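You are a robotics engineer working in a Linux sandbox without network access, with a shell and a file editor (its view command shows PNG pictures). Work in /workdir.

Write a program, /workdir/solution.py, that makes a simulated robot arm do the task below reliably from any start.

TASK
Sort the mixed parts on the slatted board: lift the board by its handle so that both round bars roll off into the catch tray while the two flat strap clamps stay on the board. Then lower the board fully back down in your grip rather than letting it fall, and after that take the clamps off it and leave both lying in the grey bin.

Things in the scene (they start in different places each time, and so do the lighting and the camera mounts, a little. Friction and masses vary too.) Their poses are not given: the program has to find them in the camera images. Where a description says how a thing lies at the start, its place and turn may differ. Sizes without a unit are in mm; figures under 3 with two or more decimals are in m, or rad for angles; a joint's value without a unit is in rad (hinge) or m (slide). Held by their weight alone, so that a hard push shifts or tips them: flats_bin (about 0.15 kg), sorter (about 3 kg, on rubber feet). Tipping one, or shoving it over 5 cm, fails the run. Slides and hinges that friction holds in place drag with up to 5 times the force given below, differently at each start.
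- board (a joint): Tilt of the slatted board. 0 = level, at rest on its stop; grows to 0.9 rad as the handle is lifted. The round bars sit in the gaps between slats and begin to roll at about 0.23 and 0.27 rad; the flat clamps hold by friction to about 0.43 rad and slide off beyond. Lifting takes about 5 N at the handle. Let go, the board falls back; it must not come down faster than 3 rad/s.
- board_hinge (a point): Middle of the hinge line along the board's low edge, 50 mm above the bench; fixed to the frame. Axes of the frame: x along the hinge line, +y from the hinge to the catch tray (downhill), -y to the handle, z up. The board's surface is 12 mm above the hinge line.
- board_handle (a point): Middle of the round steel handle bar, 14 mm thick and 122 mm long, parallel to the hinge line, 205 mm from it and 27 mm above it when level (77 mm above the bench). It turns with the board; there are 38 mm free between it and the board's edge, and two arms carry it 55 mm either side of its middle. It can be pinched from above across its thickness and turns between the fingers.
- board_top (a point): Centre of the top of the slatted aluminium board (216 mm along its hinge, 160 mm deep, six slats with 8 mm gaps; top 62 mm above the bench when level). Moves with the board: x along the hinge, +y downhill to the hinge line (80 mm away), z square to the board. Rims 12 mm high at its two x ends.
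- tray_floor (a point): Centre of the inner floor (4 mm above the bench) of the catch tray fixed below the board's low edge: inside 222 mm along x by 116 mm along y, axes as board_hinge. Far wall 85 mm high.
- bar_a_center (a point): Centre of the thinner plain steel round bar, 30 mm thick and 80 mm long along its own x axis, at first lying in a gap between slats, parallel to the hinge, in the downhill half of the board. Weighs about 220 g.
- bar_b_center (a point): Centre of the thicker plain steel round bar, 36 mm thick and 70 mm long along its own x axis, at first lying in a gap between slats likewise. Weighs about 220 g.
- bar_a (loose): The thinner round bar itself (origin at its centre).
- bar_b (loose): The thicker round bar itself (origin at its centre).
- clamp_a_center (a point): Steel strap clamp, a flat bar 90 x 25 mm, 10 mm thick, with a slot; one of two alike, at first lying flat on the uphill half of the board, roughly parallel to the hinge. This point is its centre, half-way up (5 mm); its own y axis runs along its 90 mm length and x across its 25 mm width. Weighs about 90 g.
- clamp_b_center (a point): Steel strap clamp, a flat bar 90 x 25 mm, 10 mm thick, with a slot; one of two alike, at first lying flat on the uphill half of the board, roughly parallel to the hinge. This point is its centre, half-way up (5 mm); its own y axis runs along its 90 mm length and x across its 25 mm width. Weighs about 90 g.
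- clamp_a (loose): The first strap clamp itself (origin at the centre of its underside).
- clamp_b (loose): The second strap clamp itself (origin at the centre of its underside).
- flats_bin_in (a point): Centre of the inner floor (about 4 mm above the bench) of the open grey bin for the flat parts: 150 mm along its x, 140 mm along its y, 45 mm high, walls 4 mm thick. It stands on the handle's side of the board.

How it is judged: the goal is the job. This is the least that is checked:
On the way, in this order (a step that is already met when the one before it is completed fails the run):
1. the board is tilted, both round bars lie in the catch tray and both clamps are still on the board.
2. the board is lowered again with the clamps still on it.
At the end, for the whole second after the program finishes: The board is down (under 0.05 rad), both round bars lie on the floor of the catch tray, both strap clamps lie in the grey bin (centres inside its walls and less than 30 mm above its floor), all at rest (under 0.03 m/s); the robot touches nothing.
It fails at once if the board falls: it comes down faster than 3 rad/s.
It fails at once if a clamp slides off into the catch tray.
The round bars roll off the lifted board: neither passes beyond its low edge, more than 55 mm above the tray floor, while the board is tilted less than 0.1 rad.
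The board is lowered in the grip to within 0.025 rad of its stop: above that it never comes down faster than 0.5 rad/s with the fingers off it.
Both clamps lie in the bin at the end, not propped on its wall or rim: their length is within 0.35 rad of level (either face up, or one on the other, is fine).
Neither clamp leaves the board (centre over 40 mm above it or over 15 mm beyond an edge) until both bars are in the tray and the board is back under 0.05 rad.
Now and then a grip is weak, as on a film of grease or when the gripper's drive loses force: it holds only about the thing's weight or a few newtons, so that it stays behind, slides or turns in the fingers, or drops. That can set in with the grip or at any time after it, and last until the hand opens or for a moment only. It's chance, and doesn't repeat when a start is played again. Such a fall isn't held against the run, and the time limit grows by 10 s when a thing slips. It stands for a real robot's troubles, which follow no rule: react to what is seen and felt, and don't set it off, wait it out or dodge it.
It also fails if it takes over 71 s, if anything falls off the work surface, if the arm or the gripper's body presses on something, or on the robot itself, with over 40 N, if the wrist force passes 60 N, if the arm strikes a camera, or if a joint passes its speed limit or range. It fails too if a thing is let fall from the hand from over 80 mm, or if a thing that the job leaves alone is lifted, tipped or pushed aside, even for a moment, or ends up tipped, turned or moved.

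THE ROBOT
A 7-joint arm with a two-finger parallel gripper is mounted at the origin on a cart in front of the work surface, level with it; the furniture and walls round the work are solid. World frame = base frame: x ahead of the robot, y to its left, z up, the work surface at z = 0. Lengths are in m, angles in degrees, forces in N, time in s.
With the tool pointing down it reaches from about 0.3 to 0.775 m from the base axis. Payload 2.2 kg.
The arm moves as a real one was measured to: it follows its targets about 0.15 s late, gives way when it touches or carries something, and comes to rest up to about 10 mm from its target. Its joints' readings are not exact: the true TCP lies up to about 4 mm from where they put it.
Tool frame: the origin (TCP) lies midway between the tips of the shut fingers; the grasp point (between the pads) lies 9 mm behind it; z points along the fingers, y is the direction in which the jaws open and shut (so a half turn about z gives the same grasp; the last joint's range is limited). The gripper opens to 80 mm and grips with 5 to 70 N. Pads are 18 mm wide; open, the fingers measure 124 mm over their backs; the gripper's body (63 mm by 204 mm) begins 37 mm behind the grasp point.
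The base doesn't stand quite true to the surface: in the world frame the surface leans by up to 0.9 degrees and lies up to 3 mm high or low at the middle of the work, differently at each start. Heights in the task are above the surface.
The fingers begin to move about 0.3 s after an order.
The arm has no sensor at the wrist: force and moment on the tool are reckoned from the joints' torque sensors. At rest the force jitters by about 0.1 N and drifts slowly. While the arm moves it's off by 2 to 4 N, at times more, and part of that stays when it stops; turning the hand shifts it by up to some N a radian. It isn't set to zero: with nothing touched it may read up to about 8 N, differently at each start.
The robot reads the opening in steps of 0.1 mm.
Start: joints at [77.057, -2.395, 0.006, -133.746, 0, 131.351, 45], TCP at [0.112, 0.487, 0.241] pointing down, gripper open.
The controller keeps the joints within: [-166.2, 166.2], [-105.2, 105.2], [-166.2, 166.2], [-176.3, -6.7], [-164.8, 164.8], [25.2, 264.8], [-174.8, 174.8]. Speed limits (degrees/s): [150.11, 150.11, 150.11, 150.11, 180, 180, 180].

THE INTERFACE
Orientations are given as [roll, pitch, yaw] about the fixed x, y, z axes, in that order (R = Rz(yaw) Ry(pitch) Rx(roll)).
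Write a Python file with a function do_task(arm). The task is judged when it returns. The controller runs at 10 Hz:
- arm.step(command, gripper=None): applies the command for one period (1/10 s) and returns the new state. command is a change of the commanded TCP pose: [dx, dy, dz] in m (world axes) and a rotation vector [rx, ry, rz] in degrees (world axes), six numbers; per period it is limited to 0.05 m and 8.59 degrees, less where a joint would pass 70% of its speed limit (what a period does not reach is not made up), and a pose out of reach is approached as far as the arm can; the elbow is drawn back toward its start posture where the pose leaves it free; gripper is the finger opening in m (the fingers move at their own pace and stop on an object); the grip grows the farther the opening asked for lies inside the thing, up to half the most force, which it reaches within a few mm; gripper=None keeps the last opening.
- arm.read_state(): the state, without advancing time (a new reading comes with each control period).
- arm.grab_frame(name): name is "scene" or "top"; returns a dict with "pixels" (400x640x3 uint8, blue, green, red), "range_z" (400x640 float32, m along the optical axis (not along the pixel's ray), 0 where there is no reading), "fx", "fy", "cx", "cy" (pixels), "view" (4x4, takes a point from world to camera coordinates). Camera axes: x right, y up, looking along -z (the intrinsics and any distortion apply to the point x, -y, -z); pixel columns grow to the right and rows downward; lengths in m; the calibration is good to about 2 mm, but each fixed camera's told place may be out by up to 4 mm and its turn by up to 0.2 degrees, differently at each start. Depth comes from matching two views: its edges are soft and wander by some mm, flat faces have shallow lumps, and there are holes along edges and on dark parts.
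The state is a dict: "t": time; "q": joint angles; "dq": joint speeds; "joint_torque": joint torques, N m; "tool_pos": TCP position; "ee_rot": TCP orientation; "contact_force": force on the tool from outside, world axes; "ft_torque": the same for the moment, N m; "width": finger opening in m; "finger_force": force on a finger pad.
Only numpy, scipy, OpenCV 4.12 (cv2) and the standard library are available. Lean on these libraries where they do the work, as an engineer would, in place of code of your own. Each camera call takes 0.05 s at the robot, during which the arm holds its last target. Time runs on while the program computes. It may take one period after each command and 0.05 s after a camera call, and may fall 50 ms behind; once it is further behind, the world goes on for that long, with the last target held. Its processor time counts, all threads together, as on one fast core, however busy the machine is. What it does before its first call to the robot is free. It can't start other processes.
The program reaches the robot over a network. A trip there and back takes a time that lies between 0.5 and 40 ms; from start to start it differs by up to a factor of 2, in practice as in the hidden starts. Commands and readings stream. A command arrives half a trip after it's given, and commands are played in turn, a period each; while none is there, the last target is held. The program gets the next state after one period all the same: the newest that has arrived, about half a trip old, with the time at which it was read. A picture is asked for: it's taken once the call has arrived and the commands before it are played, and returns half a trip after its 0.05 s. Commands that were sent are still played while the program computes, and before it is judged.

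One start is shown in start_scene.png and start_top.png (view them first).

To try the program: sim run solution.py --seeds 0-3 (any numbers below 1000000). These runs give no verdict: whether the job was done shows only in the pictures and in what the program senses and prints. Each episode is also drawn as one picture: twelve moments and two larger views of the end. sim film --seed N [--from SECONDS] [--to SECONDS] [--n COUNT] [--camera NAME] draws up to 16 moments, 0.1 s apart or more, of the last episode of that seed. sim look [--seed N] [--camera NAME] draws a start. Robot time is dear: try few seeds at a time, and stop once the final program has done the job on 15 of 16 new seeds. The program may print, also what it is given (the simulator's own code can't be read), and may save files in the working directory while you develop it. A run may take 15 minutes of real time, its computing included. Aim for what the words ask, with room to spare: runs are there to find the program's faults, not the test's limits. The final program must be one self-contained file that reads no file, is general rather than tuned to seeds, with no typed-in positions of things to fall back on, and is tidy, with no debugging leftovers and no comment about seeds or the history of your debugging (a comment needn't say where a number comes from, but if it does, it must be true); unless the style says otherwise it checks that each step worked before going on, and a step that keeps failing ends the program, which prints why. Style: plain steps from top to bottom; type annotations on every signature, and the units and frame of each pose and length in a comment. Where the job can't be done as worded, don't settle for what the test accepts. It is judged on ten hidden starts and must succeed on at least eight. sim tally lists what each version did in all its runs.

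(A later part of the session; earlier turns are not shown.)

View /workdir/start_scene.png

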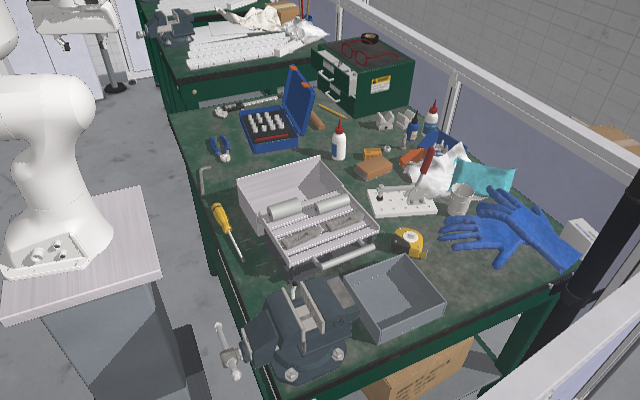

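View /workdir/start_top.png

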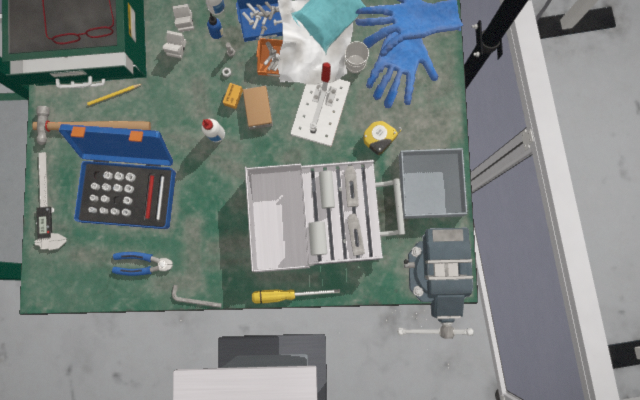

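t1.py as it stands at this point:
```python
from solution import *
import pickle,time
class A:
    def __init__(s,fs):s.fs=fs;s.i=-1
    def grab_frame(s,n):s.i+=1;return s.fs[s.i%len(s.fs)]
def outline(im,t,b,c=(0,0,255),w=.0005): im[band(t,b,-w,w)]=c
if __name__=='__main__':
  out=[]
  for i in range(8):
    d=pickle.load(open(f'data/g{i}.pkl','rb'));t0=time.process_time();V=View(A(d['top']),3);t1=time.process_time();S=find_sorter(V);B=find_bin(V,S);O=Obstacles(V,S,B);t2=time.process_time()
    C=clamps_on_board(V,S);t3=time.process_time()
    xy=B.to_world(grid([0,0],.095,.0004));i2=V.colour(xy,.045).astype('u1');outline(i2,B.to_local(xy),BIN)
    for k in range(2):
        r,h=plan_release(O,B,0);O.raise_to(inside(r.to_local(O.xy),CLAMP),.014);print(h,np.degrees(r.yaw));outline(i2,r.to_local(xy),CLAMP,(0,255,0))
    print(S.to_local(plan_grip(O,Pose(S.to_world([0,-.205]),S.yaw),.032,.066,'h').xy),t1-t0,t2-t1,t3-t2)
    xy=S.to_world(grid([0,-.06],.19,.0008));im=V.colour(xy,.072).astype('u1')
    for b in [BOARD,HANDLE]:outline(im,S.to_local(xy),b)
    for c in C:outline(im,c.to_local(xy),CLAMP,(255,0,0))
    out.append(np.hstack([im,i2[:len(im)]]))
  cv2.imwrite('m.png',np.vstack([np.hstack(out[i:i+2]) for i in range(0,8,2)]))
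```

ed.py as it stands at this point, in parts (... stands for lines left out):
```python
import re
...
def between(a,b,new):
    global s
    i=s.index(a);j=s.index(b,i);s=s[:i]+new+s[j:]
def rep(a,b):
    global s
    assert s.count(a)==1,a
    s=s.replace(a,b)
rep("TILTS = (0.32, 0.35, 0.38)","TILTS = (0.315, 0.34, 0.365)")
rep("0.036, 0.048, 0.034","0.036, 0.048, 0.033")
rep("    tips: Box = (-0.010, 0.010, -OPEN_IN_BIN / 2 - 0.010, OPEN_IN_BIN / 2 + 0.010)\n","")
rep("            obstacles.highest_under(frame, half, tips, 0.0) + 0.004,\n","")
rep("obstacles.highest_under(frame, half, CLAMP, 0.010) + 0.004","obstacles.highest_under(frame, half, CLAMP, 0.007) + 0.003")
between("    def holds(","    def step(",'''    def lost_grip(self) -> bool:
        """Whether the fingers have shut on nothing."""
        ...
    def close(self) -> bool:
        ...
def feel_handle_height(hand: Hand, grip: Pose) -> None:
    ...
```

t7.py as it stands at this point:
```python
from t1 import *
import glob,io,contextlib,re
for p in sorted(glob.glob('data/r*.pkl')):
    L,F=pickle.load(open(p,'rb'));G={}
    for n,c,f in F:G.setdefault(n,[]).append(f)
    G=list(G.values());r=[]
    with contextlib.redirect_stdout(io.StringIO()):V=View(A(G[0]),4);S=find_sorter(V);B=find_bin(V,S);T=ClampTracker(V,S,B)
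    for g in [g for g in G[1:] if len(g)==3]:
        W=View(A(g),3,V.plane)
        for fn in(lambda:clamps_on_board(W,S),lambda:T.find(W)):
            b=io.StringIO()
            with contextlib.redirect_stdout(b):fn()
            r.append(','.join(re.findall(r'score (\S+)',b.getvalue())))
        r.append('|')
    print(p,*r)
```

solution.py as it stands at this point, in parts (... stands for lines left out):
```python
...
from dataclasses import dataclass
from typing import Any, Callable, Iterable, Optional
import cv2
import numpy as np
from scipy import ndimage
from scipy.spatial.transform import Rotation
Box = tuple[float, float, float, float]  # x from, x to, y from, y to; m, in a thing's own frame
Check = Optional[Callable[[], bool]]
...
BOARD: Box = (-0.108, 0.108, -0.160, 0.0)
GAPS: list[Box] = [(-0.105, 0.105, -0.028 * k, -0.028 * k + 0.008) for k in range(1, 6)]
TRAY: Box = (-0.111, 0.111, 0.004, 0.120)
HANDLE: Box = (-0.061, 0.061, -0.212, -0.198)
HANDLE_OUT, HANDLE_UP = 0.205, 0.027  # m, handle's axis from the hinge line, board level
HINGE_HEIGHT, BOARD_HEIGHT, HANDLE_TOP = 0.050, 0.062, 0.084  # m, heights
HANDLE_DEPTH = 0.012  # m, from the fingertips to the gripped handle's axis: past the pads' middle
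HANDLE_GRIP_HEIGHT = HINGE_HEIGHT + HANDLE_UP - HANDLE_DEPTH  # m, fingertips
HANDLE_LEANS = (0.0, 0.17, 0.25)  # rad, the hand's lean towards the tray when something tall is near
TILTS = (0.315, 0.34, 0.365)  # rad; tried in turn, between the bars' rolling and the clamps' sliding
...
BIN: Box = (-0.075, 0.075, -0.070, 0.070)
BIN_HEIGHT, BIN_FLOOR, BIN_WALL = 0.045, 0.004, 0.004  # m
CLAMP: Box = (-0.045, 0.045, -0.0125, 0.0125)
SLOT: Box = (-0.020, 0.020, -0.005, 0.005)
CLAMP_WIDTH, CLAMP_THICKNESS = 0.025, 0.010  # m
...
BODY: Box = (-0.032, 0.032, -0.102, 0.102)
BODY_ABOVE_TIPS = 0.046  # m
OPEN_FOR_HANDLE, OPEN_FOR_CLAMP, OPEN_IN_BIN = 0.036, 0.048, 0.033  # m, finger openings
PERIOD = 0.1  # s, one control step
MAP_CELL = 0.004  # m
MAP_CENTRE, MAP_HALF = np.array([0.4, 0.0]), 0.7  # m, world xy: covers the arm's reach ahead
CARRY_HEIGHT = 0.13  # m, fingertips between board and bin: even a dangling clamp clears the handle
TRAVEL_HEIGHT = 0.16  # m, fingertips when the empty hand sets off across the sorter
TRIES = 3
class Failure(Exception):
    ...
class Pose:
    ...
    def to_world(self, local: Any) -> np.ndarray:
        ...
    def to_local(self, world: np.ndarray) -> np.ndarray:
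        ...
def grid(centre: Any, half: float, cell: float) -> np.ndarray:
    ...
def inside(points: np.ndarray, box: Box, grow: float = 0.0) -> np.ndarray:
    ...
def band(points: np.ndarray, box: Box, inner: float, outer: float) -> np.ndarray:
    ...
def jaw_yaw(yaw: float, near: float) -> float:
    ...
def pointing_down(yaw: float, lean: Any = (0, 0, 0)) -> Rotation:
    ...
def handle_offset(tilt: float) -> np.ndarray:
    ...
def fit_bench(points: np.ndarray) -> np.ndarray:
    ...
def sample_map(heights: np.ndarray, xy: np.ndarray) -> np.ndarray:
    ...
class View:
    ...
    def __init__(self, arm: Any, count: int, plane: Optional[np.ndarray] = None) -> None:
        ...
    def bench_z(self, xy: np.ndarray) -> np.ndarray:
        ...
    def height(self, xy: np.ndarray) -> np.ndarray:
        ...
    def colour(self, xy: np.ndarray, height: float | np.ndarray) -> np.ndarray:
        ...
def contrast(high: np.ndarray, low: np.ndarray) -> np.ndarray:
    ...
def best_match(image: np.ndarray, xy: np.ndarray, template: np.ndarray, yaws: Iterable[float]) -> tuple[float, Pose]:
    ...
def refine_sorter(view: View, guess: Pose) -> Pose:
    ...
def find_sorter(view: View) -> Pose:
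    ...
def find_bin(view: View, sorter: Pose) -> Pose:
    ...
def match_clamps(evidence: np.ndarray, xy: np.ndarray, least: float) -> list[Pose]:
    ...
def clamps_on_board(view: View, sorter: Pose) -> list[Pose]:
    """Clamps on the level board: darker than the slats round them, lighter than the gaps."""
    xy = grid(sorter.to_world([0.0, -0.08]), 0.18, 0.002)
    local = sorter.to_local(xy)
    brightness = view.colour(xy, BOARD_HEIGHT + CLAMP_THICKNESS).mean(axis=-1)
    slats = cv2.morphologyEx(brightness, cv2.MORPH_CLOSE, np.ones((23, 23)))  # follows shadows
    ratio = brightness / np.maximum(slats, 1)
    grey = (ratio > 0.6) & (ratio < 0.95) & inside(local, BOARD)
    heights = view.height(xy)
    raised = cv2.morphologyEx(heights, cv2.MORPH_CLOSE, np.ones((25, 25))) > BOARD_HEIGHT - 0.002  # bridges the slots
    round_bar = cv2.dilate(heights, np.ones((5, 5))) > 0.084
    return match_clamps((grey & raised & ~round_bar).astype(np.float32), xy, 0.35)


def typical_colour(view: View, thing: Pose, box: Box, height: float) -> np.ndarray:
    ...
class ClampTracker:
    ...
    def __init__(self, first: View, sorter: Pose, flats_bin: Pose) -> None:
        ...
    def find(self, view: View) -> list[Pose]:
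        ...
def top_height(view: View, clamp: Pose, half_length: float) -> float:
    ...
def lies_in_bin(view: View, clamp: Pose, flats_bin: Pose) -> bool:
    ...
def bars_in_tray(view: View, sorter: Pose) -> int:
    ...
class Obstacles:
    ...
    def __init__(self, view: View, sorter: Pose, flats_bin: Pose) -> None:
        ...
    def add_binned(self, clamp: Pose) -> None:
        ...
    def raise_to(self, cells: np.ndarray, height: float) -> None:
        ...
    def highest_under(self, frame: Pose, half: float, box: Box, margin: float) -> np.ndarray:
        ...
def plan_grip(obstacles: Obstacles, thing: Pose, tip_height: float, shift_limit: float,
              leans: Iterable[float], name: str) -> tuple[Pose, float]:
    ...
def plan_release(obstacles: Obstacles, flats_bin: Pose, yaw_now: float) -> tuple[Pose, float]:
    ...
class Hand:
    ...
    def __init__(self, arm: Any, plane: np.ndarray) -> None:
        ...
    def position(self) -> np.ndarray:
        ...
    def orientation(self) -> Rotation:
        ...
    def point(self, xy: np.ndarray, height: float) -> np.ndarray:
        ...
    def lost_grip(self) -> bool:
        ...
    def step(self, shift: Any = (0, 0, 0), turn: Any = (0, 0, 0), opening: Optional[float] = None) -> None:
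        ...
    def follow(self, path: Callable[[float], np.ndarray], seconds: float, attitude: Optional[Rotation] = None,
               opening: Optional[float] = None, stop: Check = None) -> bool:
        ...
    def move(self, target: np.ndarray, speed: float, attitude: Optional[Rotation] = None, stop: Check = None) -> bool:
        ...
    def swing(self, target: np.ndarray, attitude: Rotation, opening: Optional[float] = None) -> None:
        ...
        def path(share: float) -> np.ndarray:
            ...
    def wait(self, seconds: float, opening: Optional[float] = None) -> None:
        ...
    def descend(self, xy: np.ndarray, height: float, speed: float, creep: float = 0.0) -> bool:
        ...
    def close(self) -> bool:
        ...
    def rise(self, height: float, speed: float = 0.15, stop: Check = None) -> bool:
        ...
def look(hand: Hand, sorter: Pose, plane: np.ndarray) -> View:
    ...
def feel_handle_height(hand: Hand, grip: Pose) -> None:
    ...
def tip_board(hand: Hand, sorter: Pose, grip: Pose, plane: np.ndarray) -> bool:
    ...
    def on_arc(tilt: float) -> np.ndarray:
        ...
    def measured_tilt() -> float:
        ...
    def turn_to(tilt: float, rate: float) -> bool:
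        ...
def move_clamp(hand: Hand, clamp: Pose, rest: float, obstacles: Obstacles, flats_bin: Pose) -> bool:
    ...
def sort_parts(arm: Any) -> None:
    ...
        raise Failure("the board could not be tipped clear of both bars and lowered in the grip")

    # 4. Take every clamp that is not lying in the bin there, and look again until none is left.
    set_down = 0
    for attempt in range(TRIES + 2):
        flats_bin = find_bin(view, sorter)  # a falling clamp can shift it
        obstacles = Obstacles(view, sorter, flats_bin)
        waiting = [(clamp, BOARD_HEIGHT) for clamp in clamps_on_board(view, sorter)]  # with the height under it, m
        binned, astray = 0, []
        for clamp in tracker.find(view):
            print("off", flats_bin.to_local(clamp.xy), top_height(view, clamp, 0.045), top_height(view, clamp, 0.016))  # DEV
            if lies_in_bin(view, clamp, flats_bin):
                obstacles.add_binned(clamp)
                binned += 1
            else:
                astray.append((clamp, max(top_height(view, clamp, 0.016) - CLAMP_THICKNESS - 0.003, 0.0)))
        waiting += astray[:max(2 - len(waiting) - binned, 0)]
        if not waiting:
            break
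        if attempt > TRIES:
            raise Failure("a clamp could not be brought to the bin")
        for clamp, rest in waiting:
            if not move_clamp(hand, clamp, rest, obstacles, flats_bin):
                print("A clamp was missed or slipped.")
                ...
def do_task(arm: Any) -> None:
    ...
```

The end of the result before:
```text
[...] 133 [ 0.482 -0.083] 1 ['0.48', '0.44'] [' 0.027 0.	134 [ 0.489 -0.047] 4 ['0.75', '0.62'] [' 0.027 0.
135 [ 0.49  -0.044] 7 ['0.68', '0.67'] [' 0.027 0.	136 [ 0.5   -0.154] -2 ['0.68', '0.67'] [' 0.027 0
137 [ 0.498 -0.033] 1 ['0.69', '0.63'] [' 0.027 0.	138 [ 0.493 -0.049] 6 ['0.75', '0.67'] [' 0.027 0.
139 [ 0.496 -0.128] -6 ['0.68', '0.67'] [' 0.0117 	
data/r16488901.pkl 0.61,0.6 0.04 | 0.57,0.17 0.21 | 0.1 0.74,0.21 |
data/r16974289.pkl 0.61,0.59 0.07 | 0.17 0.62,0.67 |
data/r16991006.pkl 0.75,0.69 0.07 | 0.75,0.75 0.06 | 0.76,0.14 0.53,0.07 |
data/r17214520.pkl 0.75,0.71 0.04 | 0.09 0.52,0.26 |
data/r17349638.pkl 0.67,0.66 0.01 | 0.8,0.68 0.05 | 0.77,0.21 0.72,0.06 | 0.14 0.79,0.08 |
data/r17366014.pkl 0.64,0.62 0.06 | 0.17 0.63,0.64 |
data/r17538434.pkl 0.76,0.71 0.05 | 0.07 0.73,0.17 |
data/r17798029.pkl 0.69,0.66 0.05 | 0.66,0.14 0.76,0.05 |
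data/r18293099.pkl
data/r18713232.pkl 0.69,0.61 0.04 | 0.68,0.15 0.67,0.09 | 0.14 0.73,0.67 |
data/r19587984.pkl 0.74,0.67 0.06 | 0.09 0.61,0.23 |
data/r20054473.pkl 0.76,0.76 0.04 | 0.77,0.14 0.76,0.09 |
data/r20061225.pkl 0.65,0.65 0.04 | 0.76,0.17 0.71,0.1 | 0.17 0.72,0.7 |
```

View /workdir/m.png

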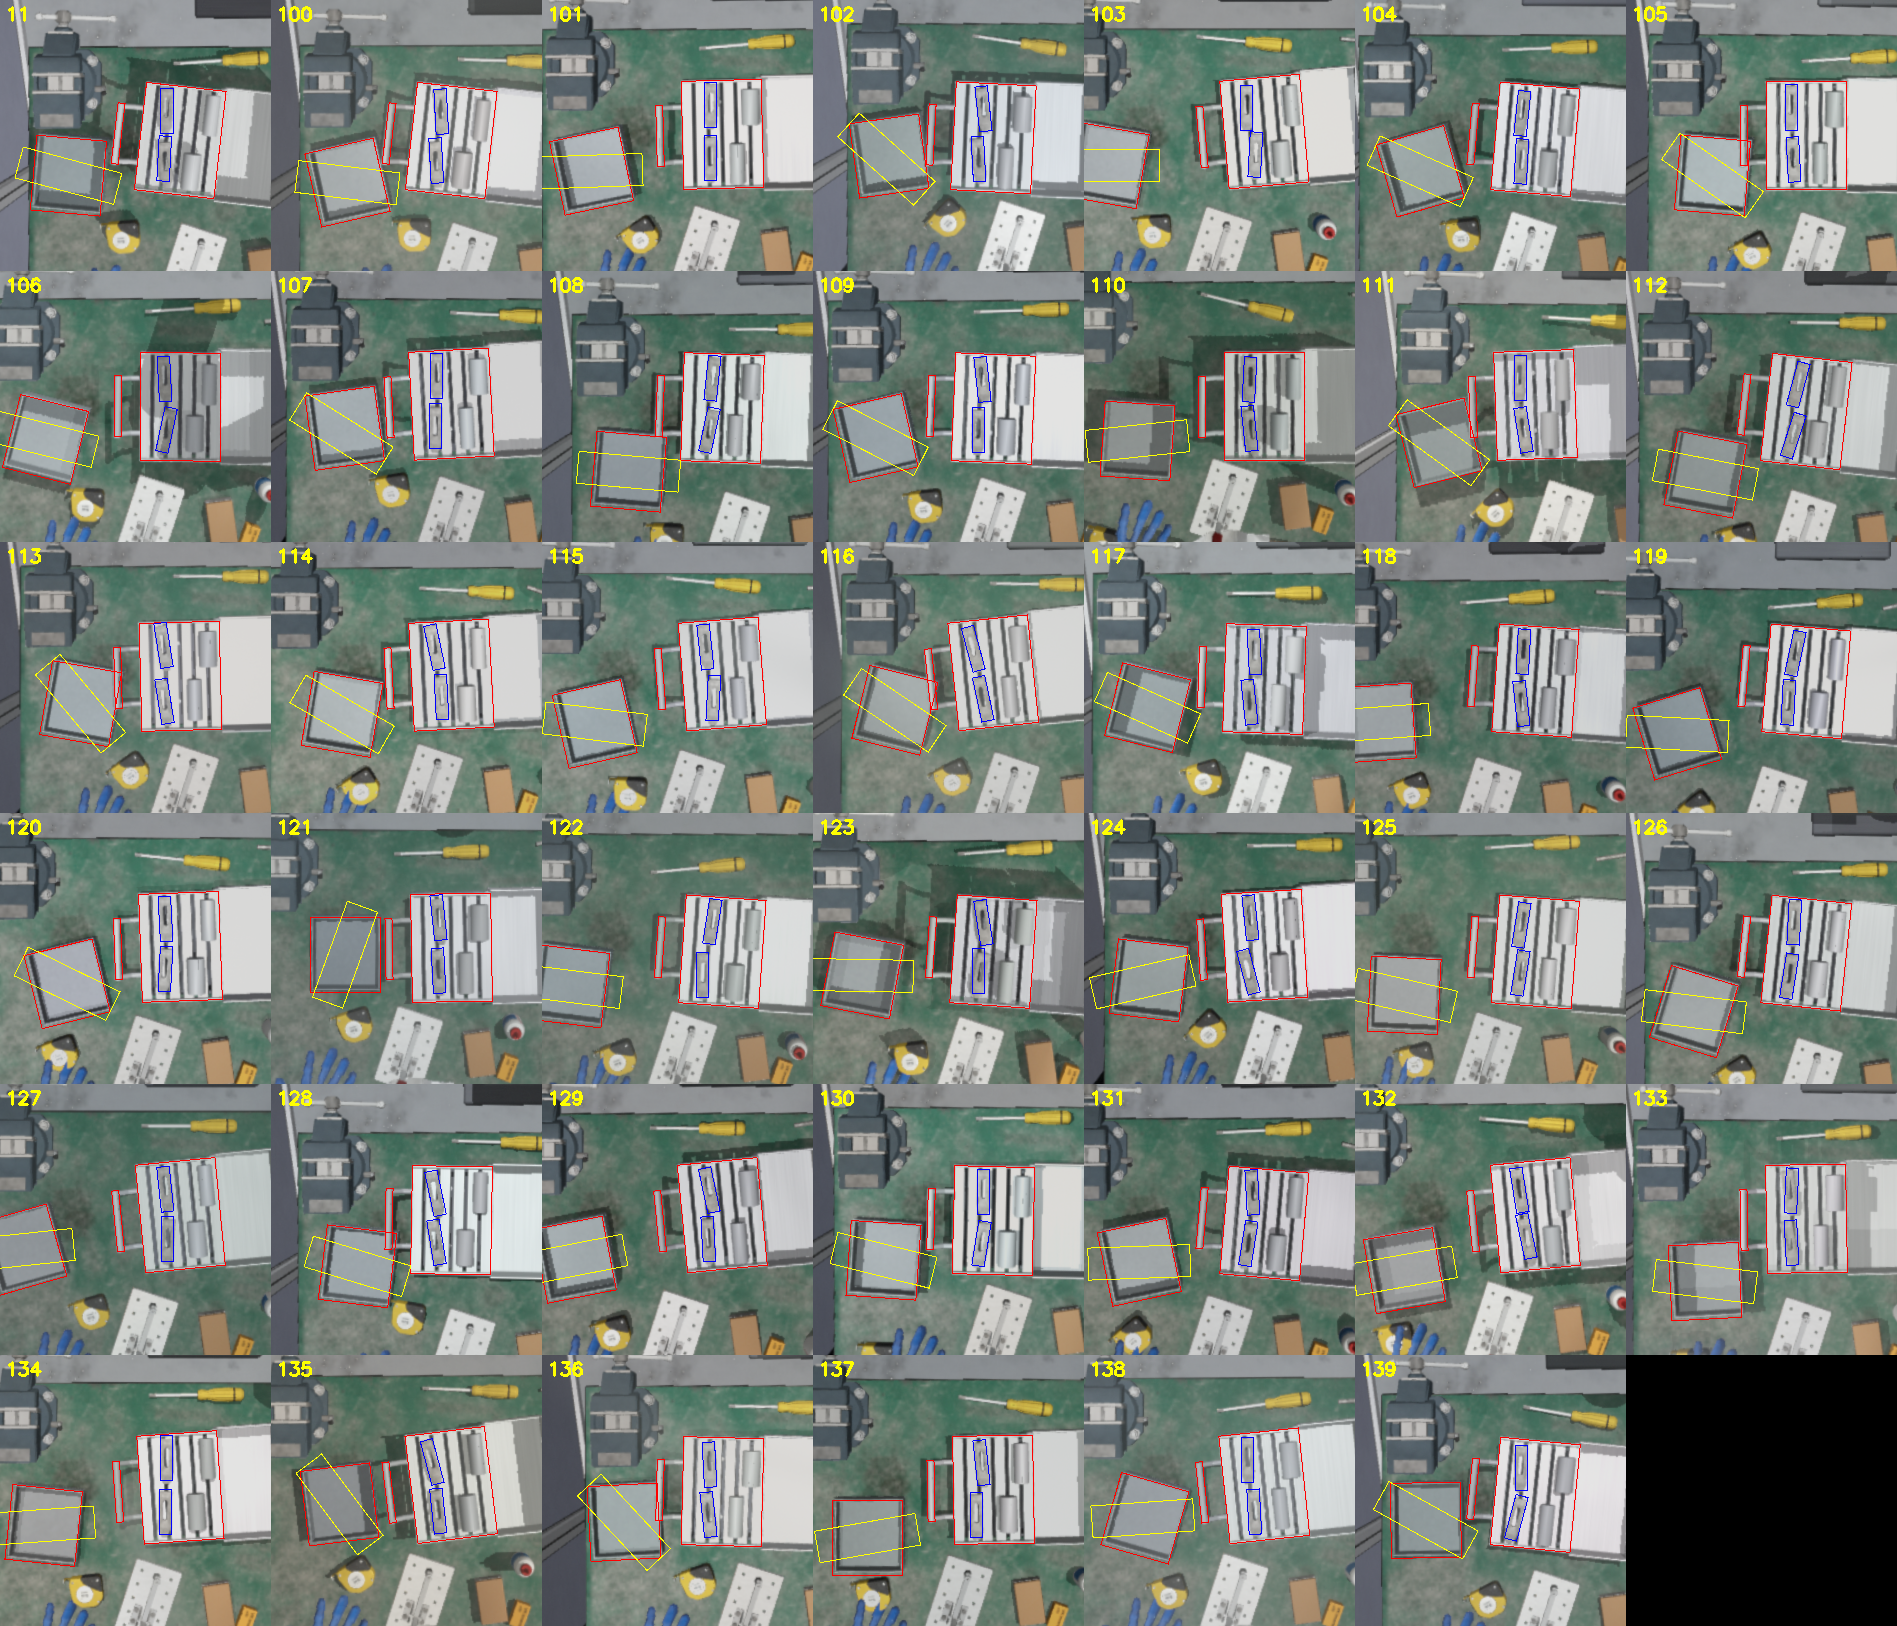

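```bash
cd /workdir; cat > ed7.py <<'E'
exec(open('ed.py').read().split('rep("TILTS')[0])
rep("~round_bar).astype(np.float32), xy, 0.35)","~round_bar).astype(np.float32), xy, 0.3)")
rep("""        waiting = [(clamp, BOARD_HEIGHT) for clamp in clamps_on_board(view, sorter)]  # with the height under it, m
        binned, astray = 0, []
""","""        binned, astray = 0, []  # a clamp to be moved is listed with the height (m) it lies at
""")
rep("        waiting += astray[:max(2 - len(waiting) - binned, 0)]\n","""        on_board = clamps_on_board(view, sorter) if set_down < 2 else []
        waiting = ([(clamp, BOARD_HEIGHT) for clamp in on_board] + astray)[:2 - binned]
""")
open('solution.py','w').write(s)
E
python3 ed7.py; cat solution.py wrap.txt > dev.py; sim run dev.py --seeds 11,110,121,123,128,136 | grep -v -e 'score 0.[01]' -e 'grip a' | cut -c1-130 | sed 's/Pose.*//'
```

```text
seed 11: ran (43.27 s, 0.59 s of it while the program computed)
  peaks (forces smoothed over 0.04 s; joint_speed as a share of its limit): {'wrist_N': 11.85, 'joint_speed': 0.51}
  printed:
    clamp score 0.6 
    clamp score 0.43 
    grip the handle 0.0087 0.004 0.17
    tilt 11.475 0.27 0.1886426388977436
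    tilt 13.375 0.3963573611022564 0.32325118037274836
    bar length 0.148
    tilt 16.8083 0.06 0.05379891307649265
    down 18.5083 -0.029999999999999992 0.01589221948134259
    bar length 0.14400000000000002
    clamp score 0.6 
    clamp score 0.43 
    release [0. 0.] -14.999999999999982 0.007000000681728125
    at clamp 24.7833 [ 0.40862886 -0.14031487  0.62345717] 0.0
    at bin True 29.3833 [ 1.98821774 -0.66393751  0.87353334] 0.024659999999999998
    release [0. 0.] -14.999999999999982 0.017000000923871994
    at clamp 33.0833 [ 0.02023845 -0.03065621  0.39495401] 0.0
    at bin True 37.3833 [ 1.67844277 -0.96396319  0.85279364] 0.025481999999999998
    clamp score 0.69 
    off [ 0.01366057 -0.00395301] 0.021720344200730324 0.019409867003560066
    Done: both bars are in the tray, the board is down and both clamps are in the bin.
    log 18293099 t 41.9583
seed 110: ran (43.22 s, 0.6 s of it while the program computed)
  peaks (forces smoothed over 0.04 s; joint_speed as a share of its limit): {'wrist_N': 10.14, 'joint_speed': 0.5}
  printed:
    clamp score 0.56 
    clamp score 0.41 
    grip the handle 0.027 0.0 0.0
    tilt 11.2 0.27 0.18815573491115592
    tilt 13.1 0.3968442650888441 0.3258032511314297
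    bar length 0.154
    tilt 16.5333 0.06 0.05716183719290624
    down 18.2333 -0.029999999999999992 0.011575396505152685
    bar length 0.15
    clamp score 0.57 
    clamp score 0.53 
    release [0. 0.] -4.000000000000005 0.007000000681728125
    at clamp 24.425 [-0.00805398  0.06589425  0.87445703] 0.0
    at bin True 29.025 [ 1.95564046 -0.48982237  0.92344621] 0.024797
    release [0. 0.] 5.999999999999996 0.017000000923871994
    at clamp 32.825 [-0.1237582 -0.0785443  0.4866979] 0.0
    at bin True 37.225 [ 1.70752891 -0.90315681  0.89598836] 0.025207999999999998
    clamp score 0.69 
    off [0.00883856 0.00262294] 0.024439413100481033 0.022996000945568085
    Done: both bars are in the tray, the board is down and both clamps are in the bin.
    log 20158226 t 41.9083
seed 121: ran (44.35 s, 0.57 s of it while the program computed)
  peaks (forces smoothed over 0.04 s; joint_speed as a share of its limit): {'wrist_N': 9.82, 'joint_speed': 0.49}
  printed:
    clamp score 0.75 
    clamp score 0.63 
    grip the handle 0.027 0.0 0.0
    tilt 11.5083 0.27 0.18871787206318605
    tilt 13.4083 0.39628212793681394 0.32271128538525184
    bar length 0.152
    tilt 16.8583 0.06 0.05701026517766
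    down 18.4583 -0.023999999999999994 0.016868402143801503
    bar length 0.152
    clamp score 0.75 
    clamp score 0.63 
    release [0. 0.] -59.99999999999999 0.007000000681728125
    at clamp 24.8417 [ 0.20781655 -0.00358849  0.8920054 ] 0.0
    at bin True 29.6417 [ 2.26625781 -0.41435695  0.66912996] 0.024933999999999998
    release [0. 0.] 69.99999999999997 0.017000000923871994
    at clamp 33.8417 [-0.63044731  0.19551375  0.439144  ] 0.0
    at bin True 38.6417 [ 1.91359748 -0.56220661  1.19308988] 0.024659999999999998
    clamp score 0.63 
    clamp score 0.54 
    off [-0.00034905  0.00899695] 0.025968341156840324 0.023588718846440315
    off [-0.00034905 -0.00900305] 0.021952109411358833 0.021749991923570633
    Done: both bars are in the tray, the board is down and both clamps are in the bin.
    log 20313152 t 43.0417
seed 123: ran (43.77 s, 0.58 s of it while the program computed)
  peaks (forces smoothed over 0.04 s; joint_speed as a share of its limit): {'wrist_N': 9.94, 'joint_speed': 0.49}
  printed:
    clamp score 0.52 
    clamp score 0.4 
    grip the handle 0.027 0.0 0.0
    tilt 11.875 0.27 0.1996889384253823
    tilt 13.675 0.3853110615746177 0.3235296887540545
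    bar length 0.15
    tilt 17.0083 0.06 0.06190645221586799
    down 18.5083 -0.01799999999999999 -0.0007603263491667844
    bar length 0.148
    clamp score 0.46 
    clamp score 0.45 
    release [0. 0.] -1.0000000000000013 0.007000000216066837
    at clamp 24.975 [-0.09514015  0.12636346  0.54668735] 0.0
    at bin True 29.475 [ 1.85319298 -0.66162387  0.89760938] 0.026167
    release [0. 0.] 9.0 0.017000000923871994
    at clamp 33.275 [-4.17889126e-02 -1.65179660e-04  1.18160846e+00] 0.0
    at bin True 37.775 [ 1.69534857 -0.98036505  0.89153609] 0.024659999999999998
    clamp score 0.61 
    off [0.00298801 0.0076622 ] 0.020262325182557106 0.01896270364522934
    Done: both bars are in the tray, the board is down and both clamps are in the bin.
    log 19268822 t 42.4583
seed 128: ran (43.38 s, 0.58 s of it while the program computed)
  peaks (forces smoothed over 0.04 s; joint_speed as a share of its limit): {'wrist_N': 9.96, 'joint_speed': 0.6}
  printed:
    clamp score 0.68 
    clamp score 0.67 
    grip the handle 0.0144 0.024 0.0
    tilt 12.2083 0.27 0.18710767155779748
    tilt 14.1083 0.39789232844220246 0.3245742184837348
    bar length 0.15
    tilt 17.5583 0.06 0.051746952813189834
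    down 18.8583 -0.0059999999999999915 -0.00014767503864662745
    bar length 0.148
    clamp score 0.7 
    clamp score 0.69 
    release [ 0.004 -0.008] -6.999999999999997 0.007000000681728125
    at clamp 25.45 [0.07455071 0.03690334 0.81188684] 0.0
    at bin True 29.65 [ 2.07576074 -0.75450289  0.97310363] 0.024659999999999998
    release [ 0.004 -0.004] -6.999999999999997 0.017000000923871994
    at clamp 33.25 [-0.03343009  0.11412608  0.6467012 ] 0.0
    at bin True 37.55 [ 1.69929338 -1.12328897  0.97335492] 0.024659999999999998
    clamp score 0.68 
    off [ 0.00504822 -0.00542828] 0.023024210706353188 0.02161632850766182
    Done: both bars are in the tray, the board is down and both clamps are in the bin.
    log 17922769 t 42.0667
seed 136: ran (44.07 s, 0.57 s of it while the program computed)
  peaks (forces smoothed over 0.04 s; joint_speed as a share of its limit): {'wrist_N': 9.74, 'joint_speed': 0.43}
  printed:
    clamp score 0.68 
    clamp score 0.67 
    grip the handle 0.027 0.0 0.0
    tilt 12.1 0.27 0.19750711904362242
    tilt 13.9 0.38749288095637757 0.32399691014642285
    bar length 0.168
    tilt 17.25 0.06 0.05845699620841055
    down 18.65 -0.011999999999999992 -0.0002683354804268179
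    bar length 0.148
    clamp score 0.68 
    clamp score 0.66 
    release [0. 0.] -46.99999999999999 0.007000000681728125
    at clamp 25.05 [ 0.17776698 -0.11353288  0.96952837] 0.0
    at bin True 29.65 [ 2.23517141 -0.6568444   1.08998041] 0.024659999999999998
    release [0. 0.] -47.000000000000014 0.017000000923871994
    at clamp 33.75 [-0.79441809 -0.03758081  0.30257385] 0.0
    at bin True 38.25 [ 2.0304473  -0.60597075  1.08118418] 0.024659999999999998
    clamp score 0.66 
    off [0.00567262 0.00269996] 0.02744794450700283 0.025769028812646866
    Done: both bars are in the tray, the board is down and both clamps are in the bin.
    log 20070450 t 42.7583
seed 11 drawn, picture: /workdir/pics/film_73_11.png
seed 110 drawn, picture: /workdir/pics/film_73_110.png
seed 121 drawn, picture: /workdir/pics/film_73_121.png
seed 123 drawn, picture: /workdir/pics/film_73_123.png
seed 128 drawn, picture: /workdir/pics/film_73_128.png
seed 136 drawn, picture: /workdir/pics/film_73_136.png
6 run
```

```bash
cd /workdir; cat > t8.py <<'E'
from t1 import *
import glob,io,contextlib
for p in sorted(glob.glob('data/r*.pkl')):
    L,F=pickle.load(open(p,'rb'));G={}
    if not L:continue
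    for n,c,f in F:G.setdefault(n,[]).append(f)
    G=list(G.values())
    with contextlib.redirect_stdout(io.StringIO()):
        V=View(A(G[0]),4);S=find_sorter(V);a=clamps_on_board(V,S);W=View(A([g for g in G[1:] if len(g)==3][0]),3,V.plane);b=clamps_on_board(W,S);S2=refine_sorter(W,S)
    i=max(i for i in range(1,len(L)) if L[i][1]==.036 and L[i][2]['finger_force']>20 and L[i-1][1]!=.036)
    z=[round(L[j][2]['tool_pos'][2]*1e3,1) for j in range(i-8,i+1,2)];f=[round(L[j][2]['contact_force'][2],1) for j in range(i-8,i+1,2)]
    print(p[5:],np.array(z),np.array(f),'clamp moved',[round(1e3*float(min(np.linalg.norm(x.xy-y.xy) for y in b)),1) for x in a],'sorter',(1e3*(S2.xy-S.xy)).round(1))
E
python3 t8.py; sed -n '/^# -* moving/,$p' solution.py
```

View /workdir/pics/film_73_11.png

```text
r16488901.pkl [69.  66.7 64.2 63.3 63.3] [-5.7 -5.5 -6.6 -0.8 -0.9] clamp moved [4.0, 2.0] sorter [0. 0.]
r16974289.pkl [74.8 72.5 70.1 69.2 69.2] [-7.1 -7.  -7.5 -4.4 -4.5] clamp moved [0.0, 2.0] sorter [1. 0.]
r16991006.pkl [70.  67.6 65.3 64.4 64.4] [-2.6 -3.1 -4.2  2.4  2.6] clamp moved [0.0, 0.0] sorter [0. 1.]
r17214520.pkl [66.  65.6 65.6 65.5 65.5] [0.1 5.3 6.3 8.3 8.2] clamp moved [0.0, 0.0] sorter [0. 0.]
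r17349638.pkl [66.4 63.9 63.5 63.4 63.4] [-1.3 -1.1  2.2  4.5  4.4] clamp moved [2.0, 2.0] sorter [0. 0.]
r17366014.pkl [74.7 72.3 69.8 68.9 68.9] [-1.2 -1.4 -1.2  2.8  2.8] clamp moved [2.8, 2.0] sorter [0. 0.]
r17538434.pkl [79.2 79.1 79.  78.9 78.9] [12.7 14.7 16.7 18.7 18.7] clamp moved [2.0, 2.0] sorter [0. 0.]
r17798029.pkl [70.8 68.4 66.  65.3 65.3] [-1.2 -1.8 -2.9  3.1  3.2] clamp moved [0.0, 2.8] sorter [0. 0.]
r17922769.pkl [69.4 66.8 64.5 63.5 63.5] [-1.3 -0.4 -0.8  2.2  2.2] clamp moved [0.0, 0.0] sorter [0. 0.]
r18293099.pkl [66.8 66.7 66.6 66.5 66.5] [-0.3  1.4  1.8  5.9  5.7] clamp moved [0.0, 2.8] sorter [0. 0.]
r18713232.pkl [72.8 70.5 67.9 67.1 67.1] [1.5 2.  2.1 5.9 5.9] clamp moved [0.0, 0.0] sorter [1. 0.]
r19268822.pkl [72.2 69.7 67.2 66.9 66.9] [-3.  -1.8 -2.8  2.3  2.2] clamp moved [0.0, 8.0] sorter [0. 0.]
r19587984.pkl [71.8 69.5 67.  65.5 65.5] [-1.5 -1.9 -0.2  4.3  4.4] clamp moved [0.0, 0.0] sorter [0. 0.]
r20054473.pkl [71.4 69.2 66.8 65.5 65.5] [-0.6 -0.7 -0.9  5.4  5.4] clamp moved [2.0, 0.0] sorter [0. 0.]
r20061225.pkl [67.5 67.5 67.4 67.3 67.3] [4.7 4.2 6.5 8.7 8.7] clamp moved [0.0, 2.0] sorter [0. 0.]
r20070450.pkl [69.4 67.  64.5 63.5 63.5] [-1.6 -1.8 -2.3  2.   2.2] clamp moved [0.0, 0.0] sorter [0. 0.]
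r20158226.pkl [67.9 67.9 67.8 67.7 67.8] [4.3 4.5 6.7 8.5 8.9] clamp moved [0.0, 2.0] sorter [0. 0.]
r20313152.pkl [67.9 67.9 67.8 67.7 67.7] [3.2 3.6 5.7 8.1 8.1] clamp moved [0.0, 0.0] sorter [0. 0.]
# ---------------------------------------------------------------- moving

class Hand:
    """Moves the downward-pointing gripper along timed paths."""

    def __init__(self, arm: Any, plane: np.ndarray) -> None:
        self.arm = arm
        self.state = arm.read_state()
        self.plane = plane.copy()  # the bench as the arm feels it: z = a x + b y + c (m, world)
        self.goal = self.position.copy()  # m, world: where the fingertips are meant to be
        self.attitude = self.orientation  # world: how the hand is meant to be turned

    @property
    def position(self) -> np.ndarray:
        """Measured place of the fingertips (m, world)."""
        return np.asarray(self.state["tool_pos"])

    @property
    def orientation(self) -> Rotation:
        """Measured orientation of the hand (world)."""
        return Rotation.from_euler("xyz", self.state["ee_rot"], degrees=True)

    def point(self, xy: np.ndarray, height: float) -> np.ndarray:
        """World point (m) at a height (m) over world xy (m)."""
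        return np.append(xy, xy @ self.plane[:2] + self.plane[2] + height)

    def lost_grip(self) -> bool:
        """Whether the fingers have shut on nothing."""
        return self.state["width"] < 0.007

    def step(self, shift: Any = (0, 0, 0), turn: Any = (0, 0, 0), opening: Optional[float] = None) -> None:
        """One period: shift (m, world), rotation vector (rad, world), finger opening (m)."""
        self.state = self.arm.step(np.r_[shift, np.degrees(turn)], gripper=opening)

    def follow(self, path: Callable[[float], np.ndarray], seconds: float, attitude: Optional[Rotation] = None,
               opening: Optional[float] = None, stop: Check = None) -> bool:
        """Run along path(0..1) (m, world), turning to attitude (world); False if `stop` ended it early."""
        turn = np.zeros(3) if attitude is None else (attitude * self.attitude.inv()).as_rotvec()  # rad, world
        seconds = max(seconds, np.linalg.norm(turn) / 0.85, 0.4)
        shares = (1 - np.cos(np.linspace(0, np.pi, int(np.ceil(seconds / PERIOD)) + 1))) / 2
        for share, advance in zip(shares[1:], np.diff(shares)):
            goal = path(share)
            self.step(goal - self.goal, advance * turn, opening)
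            self.goal, self.attitude = goal, Rotation.from_rotvec(advance * turn) * self.attitude
            if stop and stop():
                return False
        return True

    def move(self, target: np.ndarray, speed: float, attitude: Optional[Rotation] = None, stop: Check = None) -> bool:
        """Straight line to target (m, world) at a mean speed (m/s); False if `stop` ended it early."""
        start = self.goal.copy()
        seconds = float(np.linalg.norm(target - start)) / speed
        return self.follow(lambda s: start + s * (target - start), seconds, attitude, stop=stop)

    def swing(self, target: np.ndarray, attitude: Rotation, opening: Optional[float] = None) -> None:
        """Arc round the robot's base to target (m, world), setting the finger opening (m) on the way."""
        a, b = (np.array([np.hypot(p[0], p[1]), np.arctan2(p[1], p[0]), p[2]]) for p in (self.goal, target))

        def path(share: float) -> np.ndarray:
            radius, bearing, z = a + share * (b - a)  # m, rad, m; world
            return np.array([radius * np.cos(bearing), radius * np.sin(bearing), z])

        length = float(np.linalg.norm((b - a) * [1, max(a[0], b[0]), 1]))  # m
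        self.follow(path, length / 0.30, attitude, opening)

    def wait(self, seconds: float, opening: Optional[float] = None) -> None:
        """Hold still, optionally setting the finger opening (m)."""
        for _ in range(round(seconds / PERIOD)):
            self.step(opening=opening)

    def descend(self, xy: np.ndarray, height: float, speed: float, creep: float = 0.0) -> bool:
        """Go down over world xy (m) to a fingertip height (m); False if something is touched first.

        The measured pose is steered all the way, because joint friction pulls the hand aside. It
        goes at up to `speed` (m/s), and slowly over the last `creep` (m).
        """
        target = self.point(xy, height)  # m, world
        empty = self.state["finger_force"] < 0.5
        lifts = [self.state["contact_force"][2]]  # N, world z; its level drifts as the arm moves
        touched = False
        for _ in range(80):
            error = target - self.position
            touched = lifts[-1] - np.median(lifts) > 6.0 or (empty and self.state["finger_force"] > 1.0)
            if touched or error[2] > -0.0012 or (not empty and self.lost_grip()):
                break
            down = np.clip(0.2 * (-error[2] - creep), 0.001, speed * PERIOD)
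            turn = (self.attitude * self.orientation.inv()).as_rotvec()  # rad, world
            self.step(np.append(0.2 * error[:2], -down), 0.15 * turn)
            lifts.append(self.state["contact_force"][2])
        else:
            raise Failure("the hand does not come down")
        self.goal = self.position.copy()
        return not touched

    def close(self) -> bool:
        """Shut the fingers; True if they grip something."""
        self.wait(0.5, opening=0.0)
        for _ in range(12):
            width = self.state["width"]
            self.step()
            if abs(self.state["width"] - width) < 0.0003:
                break
        return not self.lost_grip()

    def rise(self, height: float, speed: float = 0.15, stop: Check = None) -> bool:
        """Up to a fingertip height (m) at a mean speed (m/s); False if `stop` ended it early.

        When the joints reverse, their friction throws the hand outwards, so the command leans in.
        """
        start = self.goal.copy()
        up = self.point(start[:2], height)[2] - start[2]  # m
        inwards = -0.008 * start[:2] / np.linalg.norm(start[:2])  # m, world
        return self.follow(lambda s: start + np.append(inwards * min(s * abs(up) / 0.02, 1), s * up),
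                           abs(up) / speed, stop=stop)


# ---------------------------------------------------------------- steps of the job

def look(hand: Hand, sorter: Pose, plane: np.ndarray) -> View:
    """Take the hand out of the top camera's way, beyond the tray, and look."""
    hand.rise(TRAVEL_HEIGHT)
    beyond = sorter.to_world([0.0, 0.28])  # m, world
    hand.swing(hand.point(beyond * 0.42 / np.linalg.norm(beyond), 0.26), pointing_down(0.0))
    return View(hand.arm, 3, plane)


def feel_handle_height(hand: Hand, grip: Pose) -> None:
    """Touch the handle's top with shut fingers, and correct the hand's idea of the bench by it."""
    if hand.descend(grip.xy, HANDLE_TOP - 0.014, 0.12, creep=0.022):
        raise Failure("the handle was not felt where it was seen")
    correction = hand.position[2] - hand.point(grip.xy, HANDLE_TOP)[2]  # m
    if abs(correction) > 0.018:
        raise Failure("the hand touched something well above the handle")
    hand.plane[2] += correction
    hand.rise(HANDLE_TOP + 0.018)


def tip_board(hand: Hand, sorter: Pose, grip: Pose, plane: np.ndarray) -> bool:
    """From above the handle: grip it, tip the bars off and lower the board onto its stop.

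    False if the handle was missed or slipped.
    """
    if not (hand.descend(grip.xy, HANDLE_GRIP_HEIGHT, 0.08) and hand.close()):
        return False

    level_goal, level_z = hand.goal.copy(), hand.position[2]  # m, world
    downhill = sorter.to_world([0.0, 1.0]) - sorter.xy
    tilt_now = 0.0  # rad, as commanded

    def on_arc(tilt: float) -> np.ndarray:
        along, up = handle_offset(tilt) - handle_offset(0.0)
        return level_goal + np.append(along * downhill, up)

    def measured_tilt() -> float:
        up = hand.position[2] - level_z + HANDLE_UP
        return float(np.arcsin(up / np.hypot(HANDLE_OUT, HANDLE_UP)) - np.arctan2(HANDLE_UP, HANDLE_OUT))

    def turn_to(tilt: float, rate: float) -> bool:
        nonlocal tilt_now
        first, tilt_now = tilt_now, tilt
        held = hand.follow(lambda s: on_arc(first + s * (tilt - first)), abs(tilt - first) / rate,
                           stop=hand.lost_grip)
        hand.wait(0.3)
        print("tilt", hand.state["t"], tilt_now, measured_tilt())  # DEV
        return held and not hand.lost_grip()

    # Lift no farther than the bars need; each stage also makes up for the arm's sag.
    if not turn_to(0.27, 0.16):
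        return False
    for tilt in TILTS:
        if not turn_to(tilt_now + tilt - measured_tilt(), 0.08):
            return False
        hand.wait(0.8)
        if bars_in_tray(View(hand.arm, 2, plane), sorter) == 2:
            break

    # Lower quickly to near the stop, then gently until the board rests on it.
    if not turn_to(0.06, 0.16):
        return False
    carrying = hand.state["contact_force"][2]  # N, world z
    while measured_tilt() > 0.0 and hand.state["contact_force"][2] < carrying + 8.0:
        if hand.lost_grip():
            return False
        if tilt_now < -0.15:
            raise Failure("the board does not come down to its stop")
        tilt_now -= 0.006
        hand.step(on_arc(tilt_now) - hand.goal)
        hand.goal = on_arc(tilt_now)
    hand.wait(0.2)
    print("down", hand.state["t"], tilt_now, measured_tilt())  # DEV
    return not hand.lost_grip()


def move_clamp(hand: Hand, clamp: Pose, rest: float, obstacles: Obstacles, flats_bin: Pose) -> bool:
    """Take a clamp that lies at height `rest` (m) to the bin; False if it was missed or slipped."""
    tip_height = rest + 0.002  # m
    grip, _ = plan_grip(obstacles, clamp, tip_height, 0.02, [0.0], "a clamp")
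    release, release_height = plan_release(obstacles, flats_bin, grip.yaw)
    print("release", flats_bin.to_local(release.xy), np.degrees(release.yaw), release_height)  # DEV

    hand.swing(hand.point(grip.xy, CARRY_HEIGHT), pointing_down(grip.yaw), OPEN_FOR_CLAMP)
    hand.wait(0.2)
    hand.descend(grip.xy, tip_height, 0.10)
    print("at clamp", hand.state["t"], (hand.position - hand.point(grip.xy, tip_height)) * 1e3, hand.state["finger_force"])  # DEV
    blocked = hand.position[2] > hand.point(grip.xy, rest + CLAMP_THICKNESS)[2]
    if blocked or not hand.close():
        return False

    over_bin = hand.point(release.xy, CARRY_HEIGHT)  # m, world
    # Cross briskly: a clamp dropped by the handle would be out of the hand's reach.
    if not (hand.rise(CARRY_HEIGHT, 0.08, stop=hand.lost_grip)
            and hand.move(over_bin, 0.27, pointing_down(release.yaw), stop=hand.lost_grip)):
        return False
    hand.wait(0.2)
    if hand.lost_grip():
        return False
    r = hand.descend(release.xy, release_height, 0.10)
    print("at bin", r, hand.state["t"], (hand.position - hand.point(release.xy, release_height)) * 1e3, hand.state["width"])  # DEV
    held = not hand.lost_grip()
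    hand.wait(0.6, opening=OPEN_IN_BIN)
    hand.rise(CARRY_HEIGHT)
    obstacles.add_binned(release)
    return held


def sort_parts(arm: Any) -> None:
    """The whole job, step by step."""
    # 1. Find the sorter and the bin, and a place on the handle where the hand has room.
    first = View(arm, 4)
    sorter = find_sorter(first)
    flats_bin = find_bin(first, sorter)
    tracker = ClampTracker(first, sorter, flats_bin)
    handle = Pose(sorter.to_world([0.0, -HANDLE_OUT]), sorter.yaw)
    obstacles = Obstacles(first, sorter, flats_bin)
    grip, lean = plan_grip(obstacles, handle, HANDLE_GRIP_HEIGHT, 0.032, HANDLE_LEANS, "the handle")
    at_handle = pointing_down(grip.yaw, -lean * np.array([np.cos(sorter.yaw), np.sin(sorter.yaw), 0.0]))

    # 2. Touch the handle, as neither camera nor arm knows heights well enough for the thin clamps.
    hand = Hand(arm, first.plane)
    hand.swing(hand.point(grip.xy, 0.22), at_handle, 0.0)
    hand.move(hand.point(grip.xy, 0.14), 0.15)
    feel_handle_height(hand, grip)
    hand.wait(0.5, opening=OPEN_FOR_HANDLE)

    # 3. Tip the bars off and lower the board, then see that both bars are in the tray.
    for attempt in range(TRIES):
        if attempt > 0:
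            hand.swing(hand.point(grip.xy, CARRY_HEIGHT), at_handle)
            hand.wait(0.2)
        lowered = tip_board(hand, sorter, grip, first.plane)
        hand.wait(0.6, opening=OPEN_FOR_HANDLE)
        view = look(hand, sorter, first.plane)
        if lowered and bars_in_tray(view, sorter) == 2:
            break
        print("A bar is not in the tray." if lowered else "The handle was missed or slipped.")
    else:
        raise Failure("the board could not be tipped clear of both bars and lowered in the grip")

    # 4. Take every clamp that is not lying in the bin there, and look again until none is left.
    set_down = 0
    for attempt in range(TRIES + 2):
        flats_bin = find_bin(view, sorter)  # a falling clamp can shift it
        obstacles = Obstacles(view, sorter, flats_bin)
        binned, astray = 0, []  # a clamp to be moved is listed with the height (m) it lies at
        for clamp in tracker.find(view):
            print("off", flats_bin.to_local(clamp.xy), top_height(view, clamp, 0.045), top_height(view, clamp, 0.016))  # DEV
            if lies_in_bin(view, clamp, flats_bin):
                obstacles.add_binned(clamp)
                binned += 1
            else:
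                astray.append((clamp, max(top_height(view, clamp, 0.016) - CLAMP_THICKNESS - 0.003, 0.0)))
        on_board = clamps_on_board(view, sorter) if set_down < 2 else []
        waiting = ([(clamp, BOARD_HEIGHT) for clamp in on_board] + astray)[:2 - binned]
        if not waiting:
            break
        if attempt > TRIES:
            raise Failure("a clamp could not be brought to the bin")
        for clamp, rest in waiting:
            if not move_clamp(hand, clamp, rest, obstacles, flats_bin):
                print("A clamp was missed or slipped.")
                hand.wait(0.4, opening=max(hand.state["width"], OPEN_IN_BIN))
                break
            set_down += 1
        view = look(hand, sorter, first.plane)

    # 5. Account for both clamps; one lying on the other is seen as one.
    if binned == 0 or max(binned, set_down) < 2:
        raise Failure("no clamp is seen outside the bin, but both could not be confirmed in it")
    print("Done: both bars are in the tray, the board is down and both clamps are in the bin.")


def do_task(arm: Any) -> None:
    """Entry point."""
    cv2.setNumThreads(1)
    try:
        sort_parts(arm)
    except Failure as failure:
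        print(f"Stopped: {failure}.")
```

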